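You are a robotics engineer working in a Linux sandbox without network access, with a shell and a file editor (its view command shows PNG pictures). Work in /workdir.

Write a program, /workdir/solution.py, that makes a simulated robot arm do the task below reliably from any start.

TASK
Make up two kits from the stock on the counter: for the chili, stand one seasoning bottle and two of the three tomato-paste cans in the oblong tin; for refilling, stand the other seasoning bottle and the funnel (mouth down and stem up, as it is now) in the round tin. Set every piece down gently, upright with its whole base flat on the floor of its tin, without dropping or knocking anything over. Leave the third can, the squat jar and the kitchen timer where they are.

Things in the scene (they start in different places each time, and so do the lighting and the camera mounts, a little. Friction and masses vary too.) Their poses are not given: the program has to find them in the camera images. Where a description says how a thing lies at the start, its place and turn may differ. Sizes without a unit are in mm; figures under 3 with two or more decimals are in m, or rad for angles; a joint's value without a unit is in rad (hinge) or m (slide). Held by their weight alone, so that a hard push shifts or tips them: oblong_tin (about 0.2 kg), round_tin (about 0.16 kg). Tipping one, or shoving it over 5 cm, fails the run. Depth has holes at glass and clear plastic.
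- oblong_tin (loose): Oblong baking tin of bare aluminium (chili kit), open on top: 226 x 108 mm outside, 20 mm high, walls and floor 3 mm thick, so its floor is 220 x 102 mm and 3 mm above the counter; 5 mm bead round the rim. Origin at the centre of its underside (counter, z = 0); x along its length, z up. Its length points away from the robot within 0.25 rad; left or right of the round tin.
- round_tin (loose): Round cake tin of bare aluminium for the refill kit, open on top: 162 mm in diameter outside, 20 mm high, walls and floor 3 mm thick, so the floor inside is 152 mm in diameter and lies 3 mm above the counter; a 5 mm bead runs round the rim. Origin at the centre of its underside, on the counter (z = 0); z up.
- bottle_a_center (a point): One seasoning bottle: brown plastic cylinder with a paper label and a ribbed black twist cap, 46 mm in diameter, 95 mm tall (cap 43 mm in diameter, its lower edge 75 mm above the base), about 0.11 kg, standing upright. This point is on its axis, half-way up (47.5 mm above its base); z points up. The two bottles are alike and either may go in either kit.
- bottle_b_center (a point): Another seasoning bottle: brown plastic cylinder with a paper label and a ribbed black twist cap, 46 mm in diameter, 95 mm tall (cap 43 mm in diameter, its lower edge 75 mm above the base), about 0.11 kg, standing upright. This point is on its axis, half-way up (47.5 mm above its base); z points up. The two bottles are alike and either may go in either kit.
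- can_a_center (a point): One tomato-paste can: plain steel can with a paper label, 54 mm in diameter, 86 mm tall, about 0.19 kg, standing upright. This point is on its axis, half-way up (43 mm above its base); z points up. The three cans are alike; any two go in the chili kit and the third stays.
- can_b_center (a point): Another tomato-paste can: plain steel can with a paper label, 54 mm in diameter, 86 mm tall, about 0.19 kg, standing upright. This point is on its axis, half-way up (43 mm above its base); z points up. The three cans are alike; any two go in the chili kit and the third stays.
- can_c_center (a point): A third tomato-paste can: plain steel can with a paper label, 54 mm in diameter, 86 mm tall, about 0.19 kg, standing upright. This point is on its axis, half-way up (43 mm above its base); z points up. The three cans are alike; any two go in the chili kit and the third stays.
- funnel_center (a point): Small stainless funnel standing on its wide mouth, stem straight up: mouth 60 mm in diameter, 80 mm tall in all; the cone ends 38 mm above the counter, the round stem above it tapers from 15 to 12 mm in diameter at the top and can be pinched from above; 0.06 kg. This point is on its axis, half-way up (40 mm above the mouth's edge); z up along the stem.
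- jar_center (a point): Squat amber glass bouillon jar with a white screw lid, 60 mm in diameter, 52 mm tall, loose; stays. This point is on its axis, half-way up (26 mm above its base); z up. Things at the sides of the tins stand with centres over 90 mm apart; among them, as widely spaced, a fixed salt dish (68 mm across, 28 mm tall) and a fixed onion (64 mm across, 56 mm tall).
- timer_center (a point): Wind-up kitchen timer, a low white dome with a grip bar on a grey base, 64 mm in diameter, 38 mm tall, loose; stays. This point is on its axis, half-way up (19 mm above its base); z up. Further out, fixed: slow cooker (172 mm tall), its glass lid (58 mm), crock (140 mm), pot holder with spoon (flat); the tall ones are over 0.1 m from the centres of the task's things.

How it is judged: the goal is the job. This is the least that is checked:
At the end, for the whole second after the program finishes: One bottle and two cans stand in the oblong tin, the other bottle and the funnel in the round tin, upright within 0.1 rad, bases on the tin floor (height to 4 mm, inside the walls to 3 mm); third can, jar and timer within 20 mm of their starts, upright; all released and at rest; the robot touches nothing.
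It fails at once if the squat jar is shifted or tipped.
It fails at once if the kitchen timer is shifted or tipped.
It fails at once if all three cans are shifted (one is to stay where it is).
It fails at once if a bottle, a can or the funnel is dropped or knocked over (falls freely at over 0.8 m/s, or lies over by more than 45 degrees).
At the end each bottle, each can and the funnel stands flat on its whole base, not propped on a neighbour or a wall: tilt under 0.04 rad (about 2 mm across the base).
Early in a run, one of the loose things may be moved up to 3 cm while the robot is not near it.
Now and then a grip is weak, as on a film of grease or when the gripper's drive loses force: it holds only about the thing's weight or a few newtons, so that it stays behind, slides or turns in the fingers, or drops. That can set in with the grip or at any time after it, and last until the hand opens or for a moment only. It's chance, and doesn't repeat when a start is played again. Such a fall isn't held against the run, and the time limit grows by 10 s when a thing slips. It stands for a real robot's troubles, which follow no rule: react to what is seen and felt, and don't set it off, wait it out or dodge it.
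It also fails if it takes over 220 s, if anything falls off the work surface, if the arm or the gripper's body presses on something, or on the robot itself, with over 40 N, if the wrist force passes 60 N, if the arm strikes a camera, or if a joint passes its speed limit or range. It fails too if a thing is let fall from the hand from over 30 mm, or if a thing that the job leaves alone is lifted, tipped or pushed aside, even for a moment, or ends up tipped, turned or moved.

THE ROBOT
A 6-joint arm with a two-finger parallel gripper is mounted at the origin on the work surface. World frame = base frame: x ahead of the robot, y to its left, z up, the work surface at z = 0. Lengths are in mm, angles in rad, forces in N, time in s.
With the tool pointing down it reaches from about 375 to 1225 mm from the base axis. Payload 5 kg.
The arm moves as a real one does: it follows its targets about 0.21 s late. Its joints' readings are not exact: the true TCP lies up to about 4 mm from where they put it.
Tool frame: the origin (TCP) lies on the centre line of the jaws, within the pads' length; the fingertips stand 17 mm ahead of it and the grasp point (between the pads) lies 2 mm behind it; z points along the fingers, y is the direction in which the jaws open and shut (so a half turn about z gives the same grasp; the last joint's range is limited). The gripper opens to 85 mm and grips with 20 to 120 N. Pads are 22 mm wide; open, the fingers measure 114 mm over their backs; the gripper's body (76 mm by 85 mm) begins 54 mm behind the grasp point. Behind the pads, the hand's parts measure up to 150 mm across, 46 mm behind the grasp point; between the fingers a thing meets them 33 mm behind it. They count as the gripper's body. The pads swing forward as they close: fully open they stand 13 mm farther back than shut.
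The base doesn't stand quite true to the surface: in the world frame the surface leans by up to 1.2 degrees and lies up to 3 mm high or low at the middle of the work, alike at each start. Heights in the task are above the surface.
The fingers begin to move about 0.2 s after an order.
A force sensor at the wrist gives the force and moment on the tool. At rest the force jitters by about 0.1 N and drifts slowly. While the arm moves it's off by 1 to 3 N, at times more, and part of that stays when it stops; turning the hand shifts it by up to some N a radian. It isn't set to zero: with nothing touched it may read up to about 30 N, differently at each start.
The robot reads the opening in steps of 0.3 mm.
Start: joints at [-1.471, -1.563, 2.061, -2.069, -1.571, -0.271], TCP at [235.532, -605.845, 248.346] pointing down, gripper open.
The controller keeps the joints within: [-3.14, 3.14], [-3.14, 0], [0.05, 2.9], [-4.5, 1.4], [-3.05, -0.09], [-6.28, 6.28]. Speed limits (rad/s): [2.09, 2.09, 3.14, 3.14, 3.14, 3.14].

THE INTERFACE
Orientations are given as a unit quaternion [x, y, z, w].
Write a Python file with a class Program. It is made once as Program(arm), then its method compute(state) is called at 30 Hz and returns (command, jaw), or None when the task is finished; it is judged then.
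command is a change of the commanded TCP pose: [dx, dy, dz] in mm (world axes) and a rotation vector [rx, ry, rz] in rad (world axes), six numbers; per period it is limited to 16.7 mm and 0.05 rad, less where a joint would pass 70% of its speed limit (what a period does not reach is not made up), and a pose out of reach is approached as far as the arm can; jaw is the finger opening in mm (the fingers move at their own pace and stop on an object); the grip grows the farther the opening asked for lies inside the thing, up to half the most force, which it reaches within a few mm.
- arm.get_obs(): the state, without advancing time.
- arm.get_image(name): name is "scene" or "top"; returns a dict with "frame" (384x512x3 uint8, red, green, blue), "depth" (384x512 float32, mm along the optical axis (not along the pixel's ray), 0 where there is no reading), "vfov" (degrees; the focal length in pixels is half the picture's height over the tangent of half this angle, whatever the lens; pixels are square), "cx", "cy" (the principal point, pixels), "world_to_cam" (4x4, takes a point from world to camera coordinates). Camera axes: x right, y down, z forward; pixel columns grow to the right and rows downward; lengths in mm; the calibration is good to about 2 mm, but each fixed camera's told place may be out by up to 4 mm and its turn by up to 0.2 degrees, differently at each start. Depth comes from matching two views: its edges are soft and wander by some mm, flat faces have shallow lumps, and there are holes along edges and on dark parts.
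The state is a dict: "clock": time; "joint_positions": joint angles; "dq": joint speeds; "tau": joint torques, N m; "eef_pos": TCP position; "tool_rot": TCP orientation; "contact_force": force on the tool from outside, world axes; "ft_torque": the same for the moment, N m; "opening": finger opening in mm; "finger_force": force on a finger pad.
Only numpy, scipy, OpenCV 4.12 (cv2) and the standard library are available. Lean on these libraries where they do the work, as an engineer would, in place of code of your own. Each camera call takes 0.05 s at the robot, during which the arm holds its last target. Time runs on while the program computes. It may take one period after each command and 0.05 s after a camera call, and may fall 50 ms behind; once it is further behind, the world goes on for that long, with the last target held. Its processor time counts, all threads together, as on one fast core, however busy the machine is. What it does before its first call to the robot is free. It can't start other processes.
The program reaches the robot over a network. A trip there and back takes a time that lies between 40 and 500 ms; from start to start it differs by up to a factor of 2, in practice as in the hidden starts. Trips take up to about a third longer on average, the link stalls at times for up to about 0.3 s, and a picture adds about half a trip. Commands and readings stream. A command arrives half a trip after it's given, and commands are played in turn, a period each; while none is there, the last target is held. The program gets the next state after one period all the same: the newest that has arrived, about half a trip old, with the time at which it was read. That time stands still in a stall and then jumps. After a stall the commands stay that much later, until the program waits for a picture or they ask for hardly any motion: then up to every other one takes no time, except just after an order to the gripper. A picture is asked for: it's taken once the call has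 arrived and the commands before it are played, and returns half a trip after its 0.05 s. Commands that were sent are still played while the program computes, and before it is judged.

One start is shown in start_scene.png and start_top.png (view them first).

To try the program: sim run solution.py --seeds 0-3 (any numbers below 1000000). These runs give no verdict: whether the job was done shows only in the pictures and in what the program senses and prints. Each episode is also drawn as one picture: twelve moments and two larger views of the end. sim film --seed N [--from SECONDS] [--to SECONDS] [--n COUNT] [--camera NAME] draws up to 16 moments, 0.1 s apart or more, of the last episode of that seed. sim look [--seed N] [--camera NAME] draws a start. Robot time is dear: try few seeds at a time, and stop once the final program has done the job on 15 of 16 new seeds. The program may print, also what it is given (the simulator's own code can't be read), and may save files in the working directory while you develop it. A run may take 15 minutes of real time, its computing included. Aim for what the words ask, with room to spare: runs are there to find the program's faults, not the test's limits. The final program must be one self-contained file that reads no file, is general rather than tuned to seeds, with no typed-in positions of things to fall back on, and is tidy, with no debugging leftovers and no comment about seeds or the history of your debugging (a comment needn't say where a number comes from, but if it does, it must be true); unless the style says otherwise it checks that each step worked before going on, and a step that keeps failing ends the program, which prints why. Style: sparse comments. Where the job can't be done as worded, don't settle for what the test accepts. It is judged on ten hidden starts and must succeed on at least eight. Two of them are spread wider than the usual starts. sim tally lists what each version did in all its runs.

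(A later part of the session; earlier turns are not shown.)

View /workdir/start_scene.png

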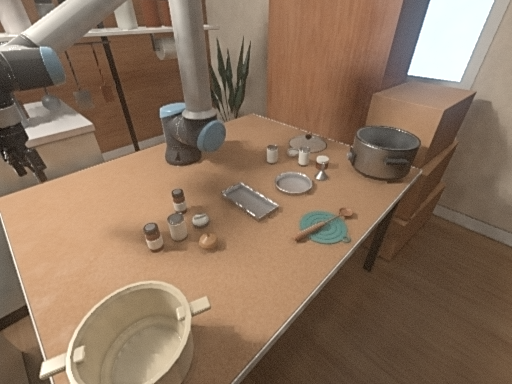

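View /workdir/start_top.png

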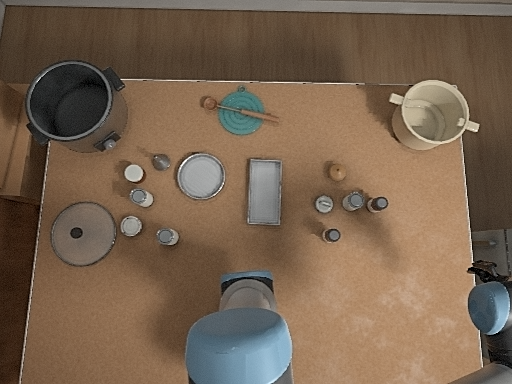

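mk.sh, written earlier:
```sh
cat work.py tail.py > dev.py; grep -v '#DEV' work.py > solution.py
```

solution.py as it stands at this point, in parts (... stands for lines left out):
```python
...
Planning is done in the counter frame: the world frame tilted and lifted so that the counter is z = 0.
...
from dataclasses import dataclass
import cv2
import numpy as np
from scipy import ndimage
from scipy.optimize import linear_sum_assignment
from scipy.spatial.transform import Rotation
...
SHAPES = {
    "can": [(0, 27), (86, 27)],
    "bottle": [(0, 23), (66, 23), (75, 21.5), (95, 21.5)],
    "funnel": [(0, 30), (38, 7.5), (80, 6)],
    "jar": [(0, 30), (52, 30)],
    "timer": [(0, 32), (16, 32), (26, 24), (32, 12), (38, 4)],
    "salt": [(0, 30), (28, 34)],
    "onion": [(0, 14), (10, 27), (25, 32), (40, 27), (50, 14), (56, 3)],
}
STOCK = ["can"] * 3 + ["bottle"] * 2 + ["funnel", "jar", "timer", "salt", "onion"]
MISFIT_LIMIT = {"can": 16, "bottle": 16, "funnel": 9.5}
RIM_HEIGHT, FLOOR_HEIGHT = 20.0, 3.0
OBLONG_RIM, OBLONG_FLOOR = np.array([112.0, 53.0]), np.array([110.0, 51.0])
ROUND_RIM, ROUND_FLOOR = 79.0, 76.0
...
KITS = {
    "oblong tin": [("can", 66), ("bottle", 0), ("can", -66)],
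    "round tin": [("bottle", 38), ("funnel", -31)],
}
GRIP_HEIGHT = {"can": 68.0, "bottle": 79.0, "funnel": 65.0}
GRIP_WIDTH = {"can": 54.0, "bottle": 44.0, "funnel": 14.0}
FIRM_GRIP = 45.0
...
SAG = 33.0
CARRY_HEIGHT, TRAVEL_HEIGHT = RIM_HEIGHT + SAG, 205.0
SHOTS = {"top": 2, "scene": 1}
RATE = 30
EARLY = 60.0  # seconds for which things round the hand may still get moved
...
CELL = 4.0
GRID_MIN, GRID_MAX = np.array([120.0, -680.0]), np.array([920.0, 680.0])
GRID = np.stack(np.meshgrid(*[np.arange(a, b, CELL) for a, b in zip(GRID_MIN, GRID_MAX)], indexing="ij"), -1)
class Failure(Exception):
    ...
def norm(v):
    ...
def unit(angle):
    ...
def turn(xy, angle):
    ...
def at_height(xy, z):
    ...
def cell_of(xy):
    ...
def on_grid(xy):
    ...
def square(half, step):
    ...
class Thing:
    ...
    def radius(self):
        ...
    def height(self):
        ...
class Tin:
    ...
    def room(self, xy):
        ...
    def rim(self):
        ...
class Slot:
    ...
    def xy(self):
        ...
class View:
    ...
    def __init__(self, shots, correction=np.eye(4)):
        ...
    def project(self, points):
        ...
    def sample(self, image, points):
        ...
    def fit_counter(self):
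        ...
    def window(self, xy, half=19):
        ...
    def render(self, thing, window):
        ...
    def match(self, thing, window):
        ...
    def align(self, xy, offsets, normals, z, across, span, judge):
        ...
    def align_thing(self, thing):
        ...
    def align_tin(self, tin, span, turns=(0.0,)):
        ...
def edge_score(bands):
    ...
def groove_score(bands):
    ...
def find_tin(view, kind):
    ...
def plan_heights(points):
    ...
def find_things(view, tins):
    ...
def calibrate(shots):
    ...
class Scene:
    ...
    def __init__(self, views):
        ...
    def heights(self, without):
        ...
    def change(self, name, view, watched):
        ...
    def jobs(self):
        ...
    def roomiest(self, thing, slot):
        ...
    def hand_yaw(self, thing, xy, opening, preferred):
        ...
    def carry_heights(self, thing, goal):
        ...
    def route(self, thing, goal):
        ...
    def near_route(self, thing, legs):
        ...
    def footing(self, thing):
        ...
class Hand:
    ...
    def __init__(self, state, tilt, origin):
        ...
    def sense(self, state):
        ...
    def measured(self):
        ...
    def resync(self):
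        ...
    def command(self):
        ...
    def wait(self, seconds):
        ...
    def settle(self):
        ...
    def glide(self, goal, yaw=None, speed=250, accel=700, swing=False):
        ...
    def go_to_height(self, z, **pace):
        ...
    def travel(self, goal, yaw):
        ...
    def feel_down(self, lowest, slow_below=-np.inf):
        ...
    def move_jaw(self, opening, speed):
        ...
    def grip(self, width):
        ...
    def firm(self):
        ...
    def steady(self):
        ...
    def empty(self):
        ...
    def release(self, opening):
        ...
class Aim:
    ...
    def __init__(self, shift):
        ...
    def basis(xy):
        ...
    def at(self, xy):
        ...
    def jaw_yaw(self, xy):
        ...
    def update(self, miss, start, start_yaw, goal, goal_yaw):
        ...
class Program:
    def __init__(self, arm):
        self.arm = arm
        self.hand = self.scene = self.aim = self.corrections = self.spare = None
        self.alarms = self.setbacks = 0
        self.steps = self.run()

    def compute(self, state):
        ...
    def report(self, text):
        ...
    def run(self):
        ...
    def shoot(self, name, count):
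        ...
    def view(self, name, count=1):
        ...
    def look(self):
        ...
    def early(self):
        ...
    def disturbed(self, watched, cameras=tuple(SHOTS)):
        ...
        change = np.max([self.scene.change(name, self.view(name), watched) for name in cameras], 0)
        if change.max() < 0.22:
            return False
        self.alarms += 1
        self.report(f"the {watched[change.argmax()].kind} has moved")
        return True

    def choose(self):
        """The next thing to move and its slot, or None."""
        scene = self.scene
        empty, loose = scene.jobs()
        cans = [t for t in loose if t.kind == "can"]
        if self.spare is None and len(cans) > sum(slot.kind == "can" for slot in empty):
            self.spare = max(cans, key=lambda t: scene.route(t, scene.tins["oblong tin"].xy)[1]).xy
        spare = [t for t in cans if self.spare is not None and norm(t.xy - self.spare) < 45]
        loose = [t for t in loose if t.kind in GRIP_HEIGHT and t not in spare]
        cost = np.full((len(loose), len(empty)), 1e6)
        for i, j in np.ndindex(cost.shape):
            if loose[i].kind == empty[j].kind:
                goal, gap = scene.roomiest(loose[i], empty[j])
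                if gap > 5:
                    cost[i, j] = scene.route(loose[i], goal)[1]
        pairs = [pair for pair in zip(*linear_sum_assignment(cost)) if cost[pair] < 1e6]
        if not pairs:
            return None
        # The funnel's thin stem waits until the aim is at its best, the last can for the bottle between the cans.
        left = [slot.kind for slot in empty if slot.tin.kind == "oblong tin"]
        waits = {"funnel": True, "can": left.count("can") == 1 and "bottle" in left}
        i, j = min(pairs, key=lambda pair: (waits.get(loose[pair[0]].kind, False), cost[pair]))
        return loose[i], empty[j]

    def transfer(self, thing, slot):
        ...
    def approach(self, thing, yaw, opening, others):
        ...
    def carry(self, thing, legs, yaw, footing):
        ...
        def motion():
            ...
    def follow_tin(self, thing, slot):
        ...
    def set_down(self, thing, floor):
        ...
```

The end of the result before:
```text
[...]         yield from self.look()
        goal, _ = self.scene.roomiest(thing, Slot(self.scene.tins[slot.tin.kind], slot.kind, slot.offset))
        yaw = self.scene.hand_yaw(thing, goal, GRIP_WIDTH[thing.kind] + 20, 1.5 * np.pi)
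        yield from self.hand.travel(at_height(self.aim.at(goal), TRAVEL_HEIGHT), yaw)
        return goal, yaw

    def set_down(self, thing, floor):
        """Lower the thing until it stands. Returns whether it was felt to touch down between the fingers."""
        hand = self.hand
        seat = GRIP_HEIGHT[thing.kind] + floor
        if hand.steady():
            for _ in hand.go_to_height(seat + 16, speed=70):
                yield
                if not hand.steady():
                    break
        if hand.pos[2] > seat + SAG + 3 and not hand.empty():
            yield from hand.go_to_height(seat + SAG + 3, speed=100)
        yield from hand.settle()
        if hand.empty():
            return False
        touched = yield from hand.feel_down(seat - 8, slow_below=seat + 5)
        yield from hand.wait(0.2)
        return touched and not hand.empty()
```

```bash
cd /workdir; python3 - <<'E'
s=open('work.py').read()
def rep(a,b):
    global s
    assert s.count(a)==1,(a,s.count(a))
    s=s.replace(a,b)
rep("self.corrections = self.spare = None","self.corrections = self.can_starts = None")
a=s.index('        cans = [t for t in loose if t.kind == "can"]');b=s.index("        cost = np.full((len(loose)")
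s=s[:a]+'''        kept = self.kept_cans([t for t in loose if t.kind == "can"])
        loose = [t for t in loose if t.kind in GRIP_HEIGHT and t not in kept]
'''+s[b:]
rep('''        return loose[i], empty[j]
''','''        if loose[i].kind == "can":
            self.can_starts = [xy for xy in self.can_starts if norm(xy - loose[i].xy) > 45]
        return loose[i], empty[j]
''')
rep('''    def choose(self):''','''    def kept_cans(self, cans):
        """The can to leave: never yet chosen, unmoved if possible, and hardest to fetch. All until three are seen."""
        if self.can_starts is None:
            if len(cans) < 3:
                return cans
            self.can_starts = [can.xy for can in cans]
        shifts = {can: norm(self.can_starts - can.xy).min() for can in cans}
        untouched = [can for can in cans if shifts[can] < 45]
        tin = self.scene.tins["oblong tin"]
        return sorted(untouched, key=lambda can: (shifts[can] > 8, -self.scene.route(can, tin.xy)[1]))[:1]

    def choose(self):''')
open('work.py','w').write(s)
E
sh mk.sh; awk 'length>120' solution.py; cat > v10.py <<'E'
import pickle,glob,time
from solution import *
for tag in('13448','13452'):
    fs=sorted(glob.glob('data/*%s.look*'%tag));tilt,o,C=calibrate(pickle.load(open(fs[0],'rb')));p=Program(None)
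    for f in fs[:-1]:
        sh=pickle.load(open(f,'rb'));p.scene=Scene({n:View(sh[n],C[n]) for n in sh});t=time.time();j=p.choose();print(j and (j[0].kind,j[0].xy.round()),np.round(p.can_starts).tolist(),round(time.time()-t,2))
E
python3 v10.py && sim run solution.py --seeds 100-103 | tee final.log
```

```text
('can', array([ 435., -156.])) [[414.0, 374.0], [419.0, -324.0]] 0.84
('can', array([ 436., -156.])) [[414.0, 374.0], [419.0, -324.0]] 0.76
('bottle', array([494., 332.])) [[414.0, 374.0], [419.0, -324.0]] 0.57
('bottle', array([494., 335.])) [[414.0, 374.0], [419.0, -324.0]] 0.36
('bottle', array([ 487., -518.])) [[414.0, 374.0], [419.0, -324.0]] 0.23
('can', array([ 419., -324.])) [[414.0, 374.0]] 0.28
('funnel', array([ 683., -173.])) [[414.0, 374.0]] 0.13
('funnel', array([ 684., -174.])) [[414.0, 374.0]] 0.1
('bottle', array([348., 275.])) [[358.0, 392.0], [469.0, 349.0], [622.0, -302.0]] 0.8
('can', array([453., 354.])) [[358.0, 392.0], [622.0, -302.0]] 0.58
('can', array([358., 392.])) [[622.0, -302.0]] 0.34
('can', array([358., 392.])) [[622.0, -302.0]] 0.2
('funnel', array([ 435., -491.])) [[622.0, -302.0]] 0.07
seed 100: ran (136.57 s, 3.07 s of it while the program computed)
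  peaks (forces smoothed over 0.04 s; joint_speed as a share of its limit): {'wrist_N': 17.67, 'joint_speed': 0.35}
  printed:
     27.6 s  bottle set down in the round tin, 2 mm off its mark
     53.9 s  can set down in the oblong tin, 1 mm off its mark
     81.6 s  bottle set down in the oblong tin, 1 mm off its mark
    108.2 s  can set down in the oblong tin, 1 mm off its mark
    133.8 s  funnel set down in the round tin, 3 mm off its mark
    133.8 s  both kits are made up
seed 101: ran (137.47 s, 4.02 s of it while the program computed)
  peaks (forces smoothed over 0.04 s; joint_speed as a share of its limit): {'wrist_N': 19.72, 'joint_speed': 0.36}
  printed:
      4.8 s  the bottle has moved
     35.6 s  can set down in the oblong tin, 2 mm off its mark
     60.8 s  bottle set down in the oblong tin, 0 mm off its mark
     84.4 s  can set down in the oblong tin, 2 mm off its mark
    105.7 s  bottle set down in the round tin, 1 mm off its mark
    134.9 s  funnel set down in the round tin, 2 mm off its mark
    134.9 s  both kits are made up
seed 102: ran (138.69 s, 4.16 s of it while the program computed)
  peaks (forces smoothed over 0.04 s; joint_speed as a share of its limit): {'wrist_N': 16.7, 'joint_speed': 0.43}
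  printed:
      5.1 s  the oblong tin has moved
     36.7 s  can set down in the oblong tin, 1 mm off its mark
     65.9 s  bottle set down in the round tin, 1 mm off its mark
     90.2 s  bottle set down in the oblong tin, 1 mm off its mark
    114.6 s  can set down in the oblong tin, 0 mm off its mark
    136.1 s  funnel set down in the round tin, 1 mm off its mark
    136.1 s  both kits are made up
seed 103: ran (140.36 s, 3.8 s of it while the program computed)
  peaks (forces smoothed over 0.04 s; joint_speed as a share of its limit): {'wrist_N': 19.24, 'joint_speed': 0.35}
  printed:
     29.5 s  can set down in the oblong tin, 1 mm off its mark
     57.9 s  bottle set down in the round tin, 1 mm off its mark
     82.1 s  bottle set down in the oblong tin, 2 mm off its mark
    108.2 s  can set down in the oblong tin, 3 mm off its mark
    137.3 s  funnel set down in the round tin, 2 mm off its mark
    137.3 s  both kits are made up
seed 100 drawn, picture: /workdir/pics/film_28_100.png
seed 101 drawn, picture: /workdir/pics/film_28_101.png
seed 102 drawn, picture: /workdir/pics/film_28_102.png
seed 103 drawn, picture: /workdir/pics/film_28_103.png
4 run
```

```bash
cd /workdir; sim run solution.py --seeds 104-107 | tee -a final.log; cat > ends.py <<'E'
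import cv2,glob,sys,numpy as np
T=[]
for s in sys.argv[1:]:
    im=cv2.imread(sorted(glob.glob('pics/film_*_%s.png'%s))[-1]);H=im.shape[0];e=im[H-450:]
    T.append(cv2.resize(np.hstack([e[130:330,90:510],e[150:350,700:1060]]),None,fx=1.25,fy=1.25,interpolation=cv2.INTER_CUBIC))
cv2.imwrite('t.png',np.vstack([np.hstack(T[i:i+2]) for i in range(0,len(T),2)]))
E
python3 ends.py 100 101 102 103 104 105 106 107
```

View /workdir/t.png

```text
seed 104: ran (156.31 s, 3.11 s of it while the program computed)
  peaks (forces smoothed over 0.04 s; joint_speed as a share of its limit): {'wrist_N': 23.78, 'joint_speed': 0.35}
  printed:
     28.3 s  bottle set down in the oblong tin, 0 mm off its mark
     60.6 s  can set down in the oblong tin, 2 mm off its mark
     86.3 s  can set down in the oblong tin, 1 mm off its mark
    110.9 s  bottle set down in the round tin, 2 mm off its mark
    120.0 s  the funnel slipped
    153.4 s  funnel set down in the round tin, 3 mm off its mark
    153.4 s  both kits are made up
seed 105: ran (136.57 s, 3.42 s of it while the program computed)
  peaks (forces smoothed over 0.04 s; joint_speed as a share of its limit): {'wrist_N': 19.87, 'joint_speed': 0.36}
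  printed:
     28.6 s  can set down in the oblong tin, 1 mm off its mark
     54.9 s  bottle set down in the oblong tin, 2 mm off its mark
     79.0 s  can set down in the oblong tin, 1 mm off its mark
    103.4 s  bottle set down in the round tin, 1 mm off its mark
    115.8 s  poor grip on the funnel: 2 N at 14 mm
    133.8 s  funnel set down in the round tin, 5 mm off its mark
    133.8 s  both kits are made up
seed 106: ran (127.57 s, 3.38 s of it while the program computed)
  peaks (forces smoothed over 0.04 s; joint_speed as a share of its limit): {'wrist_N': 16.62, 'joint_speed': 0.35}
  printed:
     25.0 s  bottle set down in the round tin, 1 mm off its mark
     49.7 s  can set down in the oblong tin, 2 mm off its mark
     78.0 s  bottle set down in the oblong tin, 1 mm off its mark
    101.2 s  can set down in the oblong tin, 1 mm off its mark
    125.1 s  funnel set down in the round tin, 4 mm off its mark
    125.1 s  both kits are made up
seed 107: ran (142.73 s, 4.28 s of it while the program computed)
  peaks (forces smoothed over 0.04 s; joint_speed as a share of its limit): {'wrist_N': 19.58, 'joint_speed': 0.51}
  printed:
      5.1 s  the oblong tin has moved
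     36.1 s  can set down in the oblong tin, 1 mm off its mark
     65.6 s  bottle set down in the oblong tin, 5 mm off its mark
     88.1 s  bottle set down in the round tin, 1 mm off its mark
    112.5 s  can set down in the oblong tin, 1 mm off its mark
    140.0 s  funnel set down in the round tin, 5 mm off its mark
    140.0 s  both kits are made up
seed 104 drawn, picture: /workdir/pics/film_32_104.png
seed 105 drawn, picture: /workdir/pics/film_32_105.png
seed 106 drawn, picture: /workdir/pics/film_32_106.png
seed 107 drawn, picture: /workdir/pics/film_32_107.png
4 run
```

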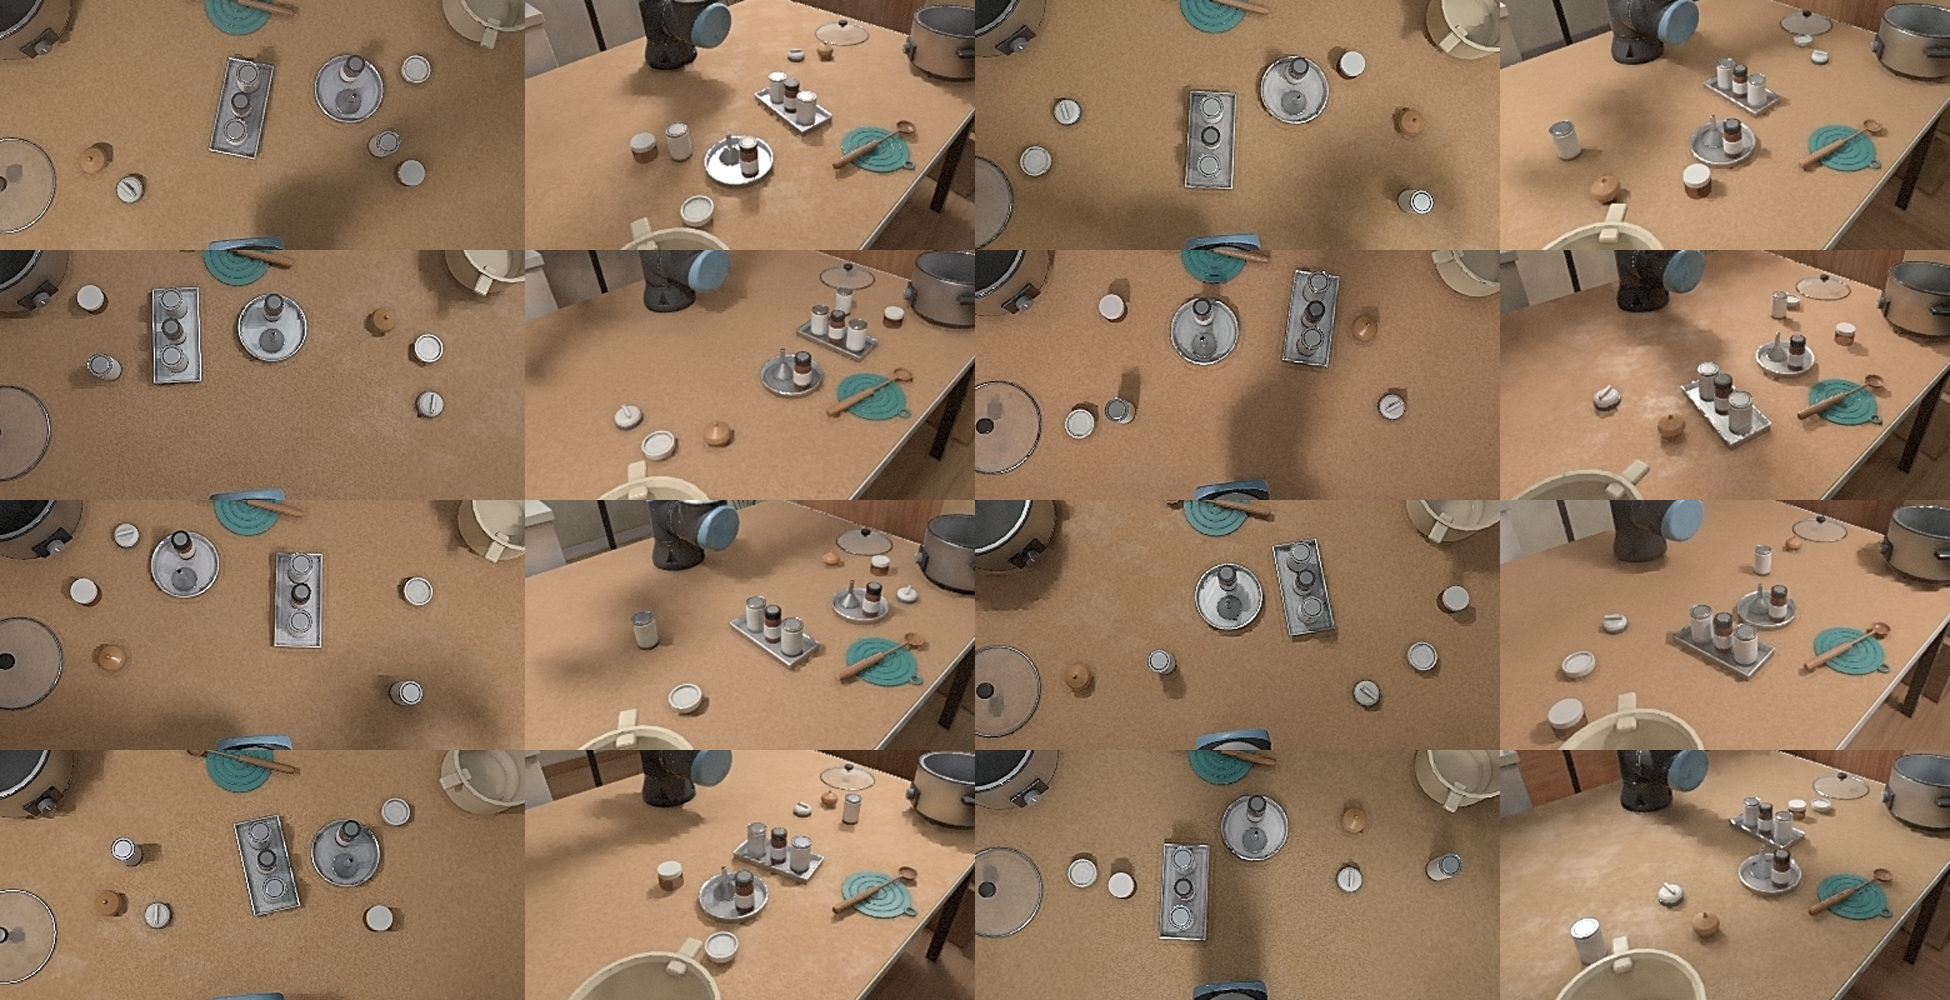

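```bash
cd /workdir; sim run solution.py --seeds 108-111 | tee -a final.log
```

```text
seed 108: ran (138.45 s, 3.42 s of it while the program computed)
  peaks (forces smoothed over 0.04 s; joint_speed as a share of its limit): {'wrist_N': 23.98, 'joint_speed': 0.35}
  printed:
     28.6 s  can set down in the oblong tin, 1 mm off its mark
     55.3 s  bottle set down in the round tin, 0 mm off its mark
     82.7 s  bottle set down in the oblong tin, 1 mm off its mark
    109.1 s  can set down in the oblong tin, 1 mm off its mark
    135.6 s  funnel set down in the round tin, 5 mm off its mark
    135.6 s  both kits are made up
seed 109: ran (136.36 s, 3.98 s of it while the program computed)
  peaks (forces smoothed over 0.04 s; joint_speed as a share of its limit): {'wrist_N': 16.4, 'joint_speed': 0.41}
  printed:
      5.5 s  the can has moved
     38.7 s  can set down in the oblong tin, 1 mm off its mark
     65.7 s  bottle set down in the round tin, 1 mm off its mark
     89.2 s  bottle set down in the oblong tin, 1 mm off its mark
    112.8 s  can set down in the oblong tin, 2 mm off its mark
    133.8 s  funnel set down in the round tin, 2 mm off its mark
    133.8 s  both kits are made up
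seed 110: ran (135.99 s, 4.03 s of it while the program computed)
  peaks (forces smoothed over 0.04 s; joint_speed as a share of its limit): {'wrist_N': 18.88, 'joint_speed': 0.35}
  printed:
      5.4 s  the can has moved
     37.7 s  can set down in the oblong tin, 1 mm off its mark
     64.8 s  bottle set down in the round tin, 0 mm off its mark
     88.2 s  bottle set down in the oblong tin, 1 mm off its mark
    111.7 s  can set down in the oblong tin, 1 mm off its mark
    133.3 s  funnel set down in the round tin, 2 mm off its mark
    133.3 s  both kits are made up
seed 111: ran (130.07 s, 3.29 s of it while the program computed)
  peaks (forces smoothed over 0.04 s; joint_speed as a share of its limit): {'wrist_N': 21.29, 'joint_speed': 0.35}
  printed:
     26.6 s  bottle set down in the round tin, 1 mm off its mark
     52.9 s  can set down in the oblong tin, 2 mm off its mark
     80.1 s  bottle set down in the oblong tin, 1 mm off its mark
    102.0 s  can set down in the oblong tin, 2 mm off its mark
    127.6 s  funnel set down in the round tin, 2 mm off its mark
    127.6 s  both kits are made up
seed 108 drawn, picture: /workdir/pics/film_36_108.png
seed 109 drawn, picture: /workdir/pics/film_36_109.png
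seed 110 drawn, picture: /workdir/pics/film_36_110.png
seed 111 drawn, picture: /workdir/pics/film_36_111.png
4 run
```

```bash
cd /workdir; sim run solution.py --seeds 112-115 | tee -a final.log; python3 ends.py 108 109 110 111 112 113 114 115; sim tally; grep -n "DEV\|open(\|pickle" solution.py
```

View /workdir/t.png

```text
seed 112: ran (152.39 s, 3.66 s of it while the program computed)
  peaks (forces smoothed over 0.04 s; joint_speed as a share of its limit): {'wrist_N': 29.11, 'joint_speed': 0.35}
  printed:
     15.3 s  the can slipped
     58.6 s  can set down in the oblong tin, 3 mm off its mark
     80.1 s  bottle set down in the round tin, 3 mm off its mark
    103.8 s  bottle set down in the oblong tin, 2 mm off its mark
    129.9 s  can set down in the oblong tin, 1 mm off its mark
    149.7 s  funnel set down in the round tin, 2 mm off its mark
    149.7 s  both kits are made up
seed 113: ran (151.81 s, 3.97 s of it while the program computed)
  peaks (forces smoothed over 0.04 s; joint_speed as a share of its limit): {'wrist_N': 22.6, 'joint_speed': 0.35}
  printed:
      5.7 s  the can has moved
     41.2 s  can set down in the oblong tin, 3 mm off its mark
     70.7 s  bottle set down in the round tin, 0 mm off its mark
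     95.6 s  bottle set down in the oblong tin, 2 mm off its mark
    107.7 s  poor grip on the can: 5 N at 54 mm
    125.1 s  can set down in the oblong tin, 1 mm off its mark
    148.7 s  funnel set down in the round tin, 3 mm off its mark
    148.7 s  both kits are made up
seed 114: ran (146.3 s, 4.08 s of it while the program computed)
  peaks (forces smoothed over 0.04 s; joint_speed as a share of its limit): {'wrist_N': 20.93, 'joint_speed': 0.35}
  printed:
      4.7 s  the can has moved
     34.8 s  can set down in the oblong tin, 1 mm off its mark
     46.9 s  poor grip on the bottle: 5 N at 45 mm
     63.0 s  bottle set down in the oblong tin, 1 mm off its mark
     85.2 s  can set down in the oblong tin, 1 mm off its mark
    109.4 s  bottle set down in the round tin, 1 mm off its mark
    119.1 s  the funnel slipped
    143.8 s  funnel set down in the round tin, 6 mm off its mark
    143.8 s  both kits are made up
seed 115: ran (139.96 s, 3.43 s of it while the program computed)
  peaks (forces smoothed over 0.04 s; joint_speed as a share of its limit): {'wrist_N': 22.33, 'joint_speed': 0.35}
  printed:
     29.6 s  bottle set down in the oblong tin, 2 mm off its mark
     56.9 s  can set down in the oblong tin, 2 mm off its mark
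     83.1 s  bottle set down in the round tin, 2 mm off its mark
    109.0 s  can set down in the oblong tin, 2 mm off its mark
    136.9 s  funnel set down in the round tin, 2 mm off its mark
    136.9 s  both kits are made up
seed 112 drawn, picture: /workdir/pics/film_40_112.png
seed 113 drawn, picture: /workdir/pics/film_40_113.png
seed 114 drawn, picture: /workdir/pics/film_40_114.png
seed 115 drawn, picture: /workdir/pics/film_40_115.png
4 run
version 1, grab.py: 6 runs, on seeds 0-5; peak wrist force 0 N, highest fall 0 mm, largest shift of a thing to be left alone 0 mm
version 2, dev.py: 2 runs, on seeds 0-1; peak wrist force 20 N, highest fall 0 mm, largest shift of a thing to be left alone 0 mm
version 3, dev.py: 4 runs, on seeds 0-3; peak wrist force 30 N, highest fall 0 mm, largest shift of a thing to be left alone 0 mm
version 4, dev.py: 4 runs, on seeds 4-7; peak wrist force 24 N, highest fall 0 mm, largest shift of a thing to be left alone 0 mm
version 5, dev.py: 4 runs, on seeds 8-11; peak wrist force 57 N, highest fall 0 mm, largest shift of a thing to be left alone 0 mm
version 6, dev.py: 4 runs, on seeds 12-15; peak wrist force 24 N, highest fall 0 mm, largest shift of a thing to be left alone 0 mm
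version 7, solution.py as it stands: 16 runs, on seeds 100-115; peak wrist force 29 N, highest fall 0 mm, largest shift of a thing to be left alone 0 mm
```

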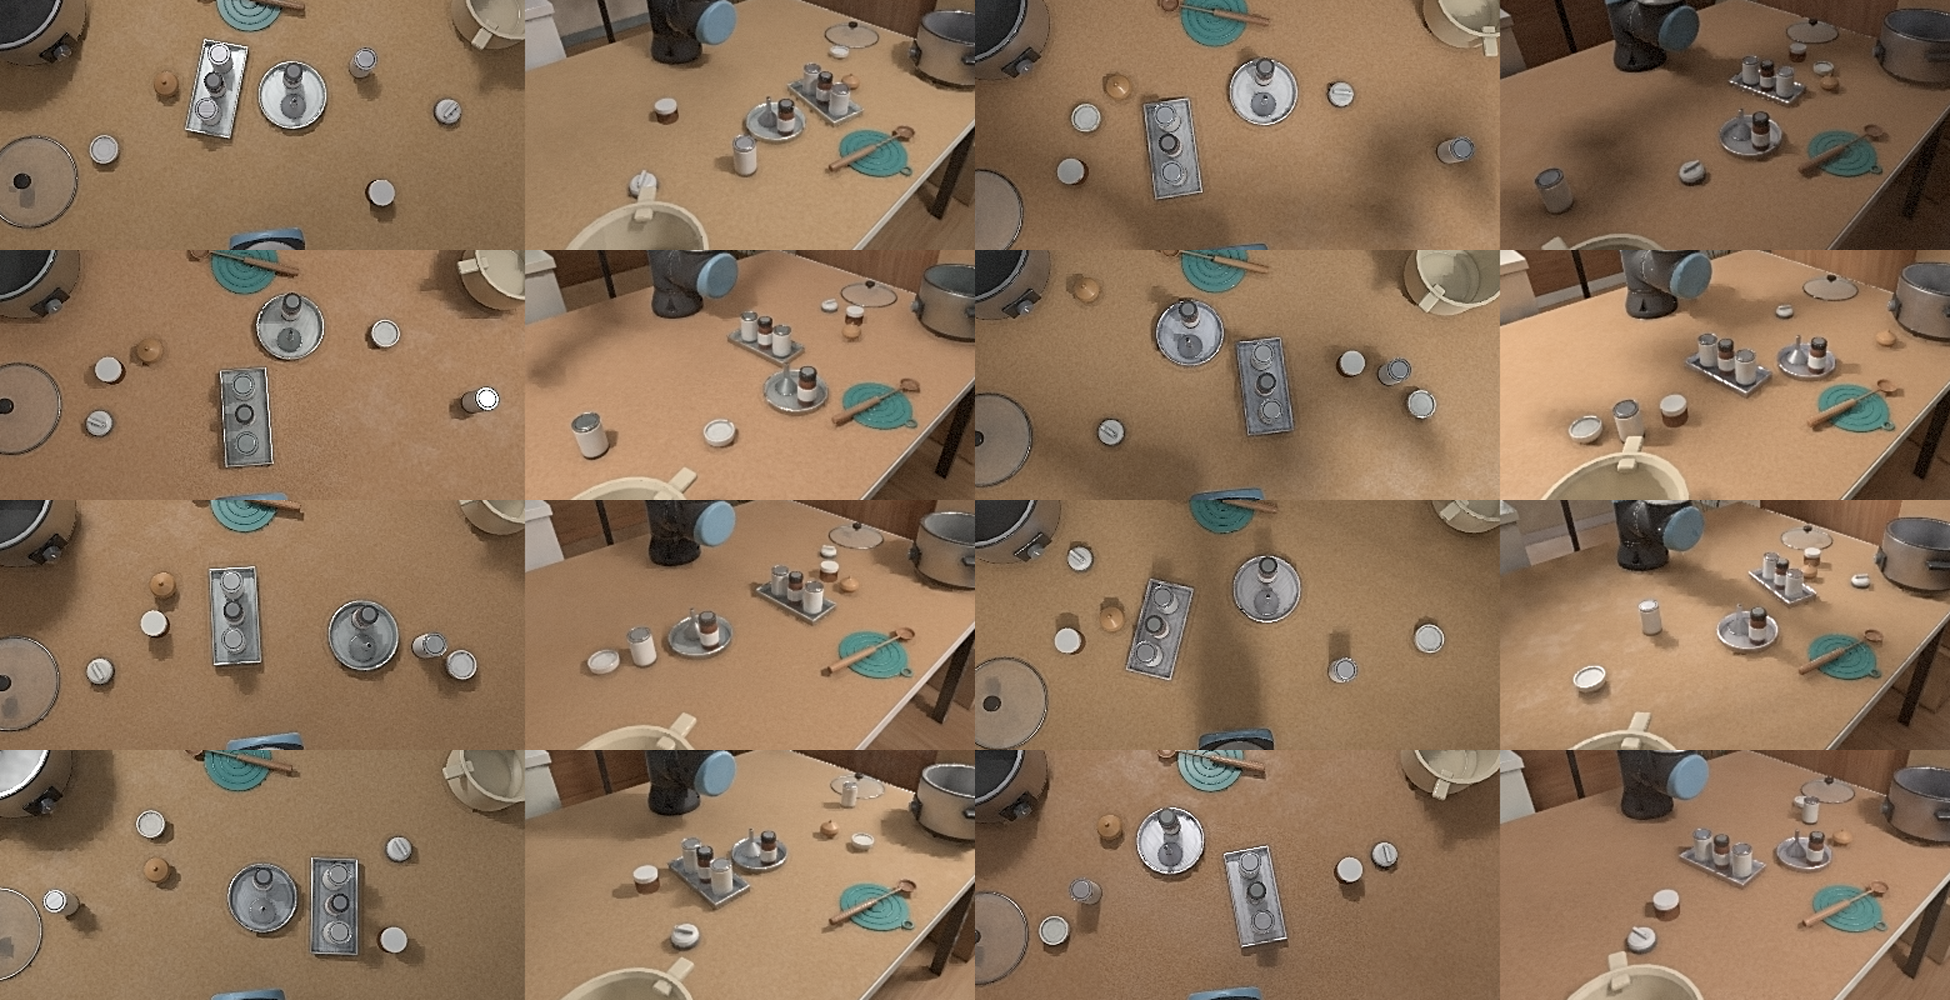

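```bash
cd /workdir; sim film --seed 112 --from 13.5 --to 25 --n 12 --camera scene; cp $(ls -t pics/* | head -1) t.png
```

View /workdir/t.png

```text
picture: /workdir/pics/part_0_112.png
```

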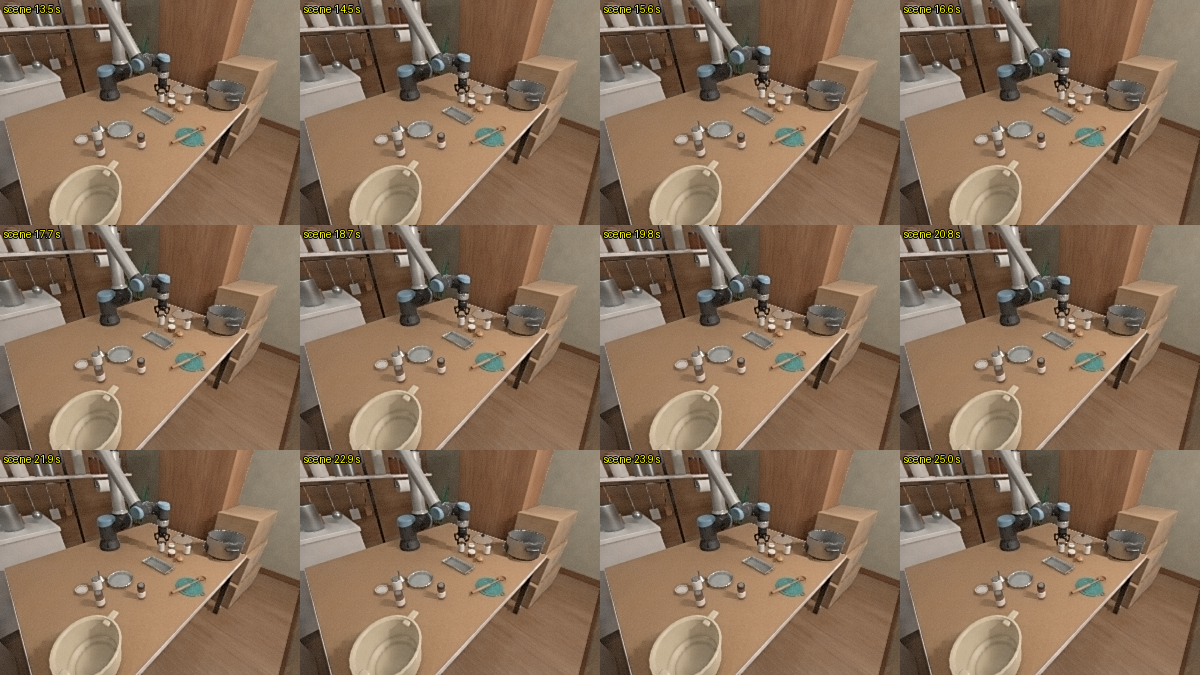

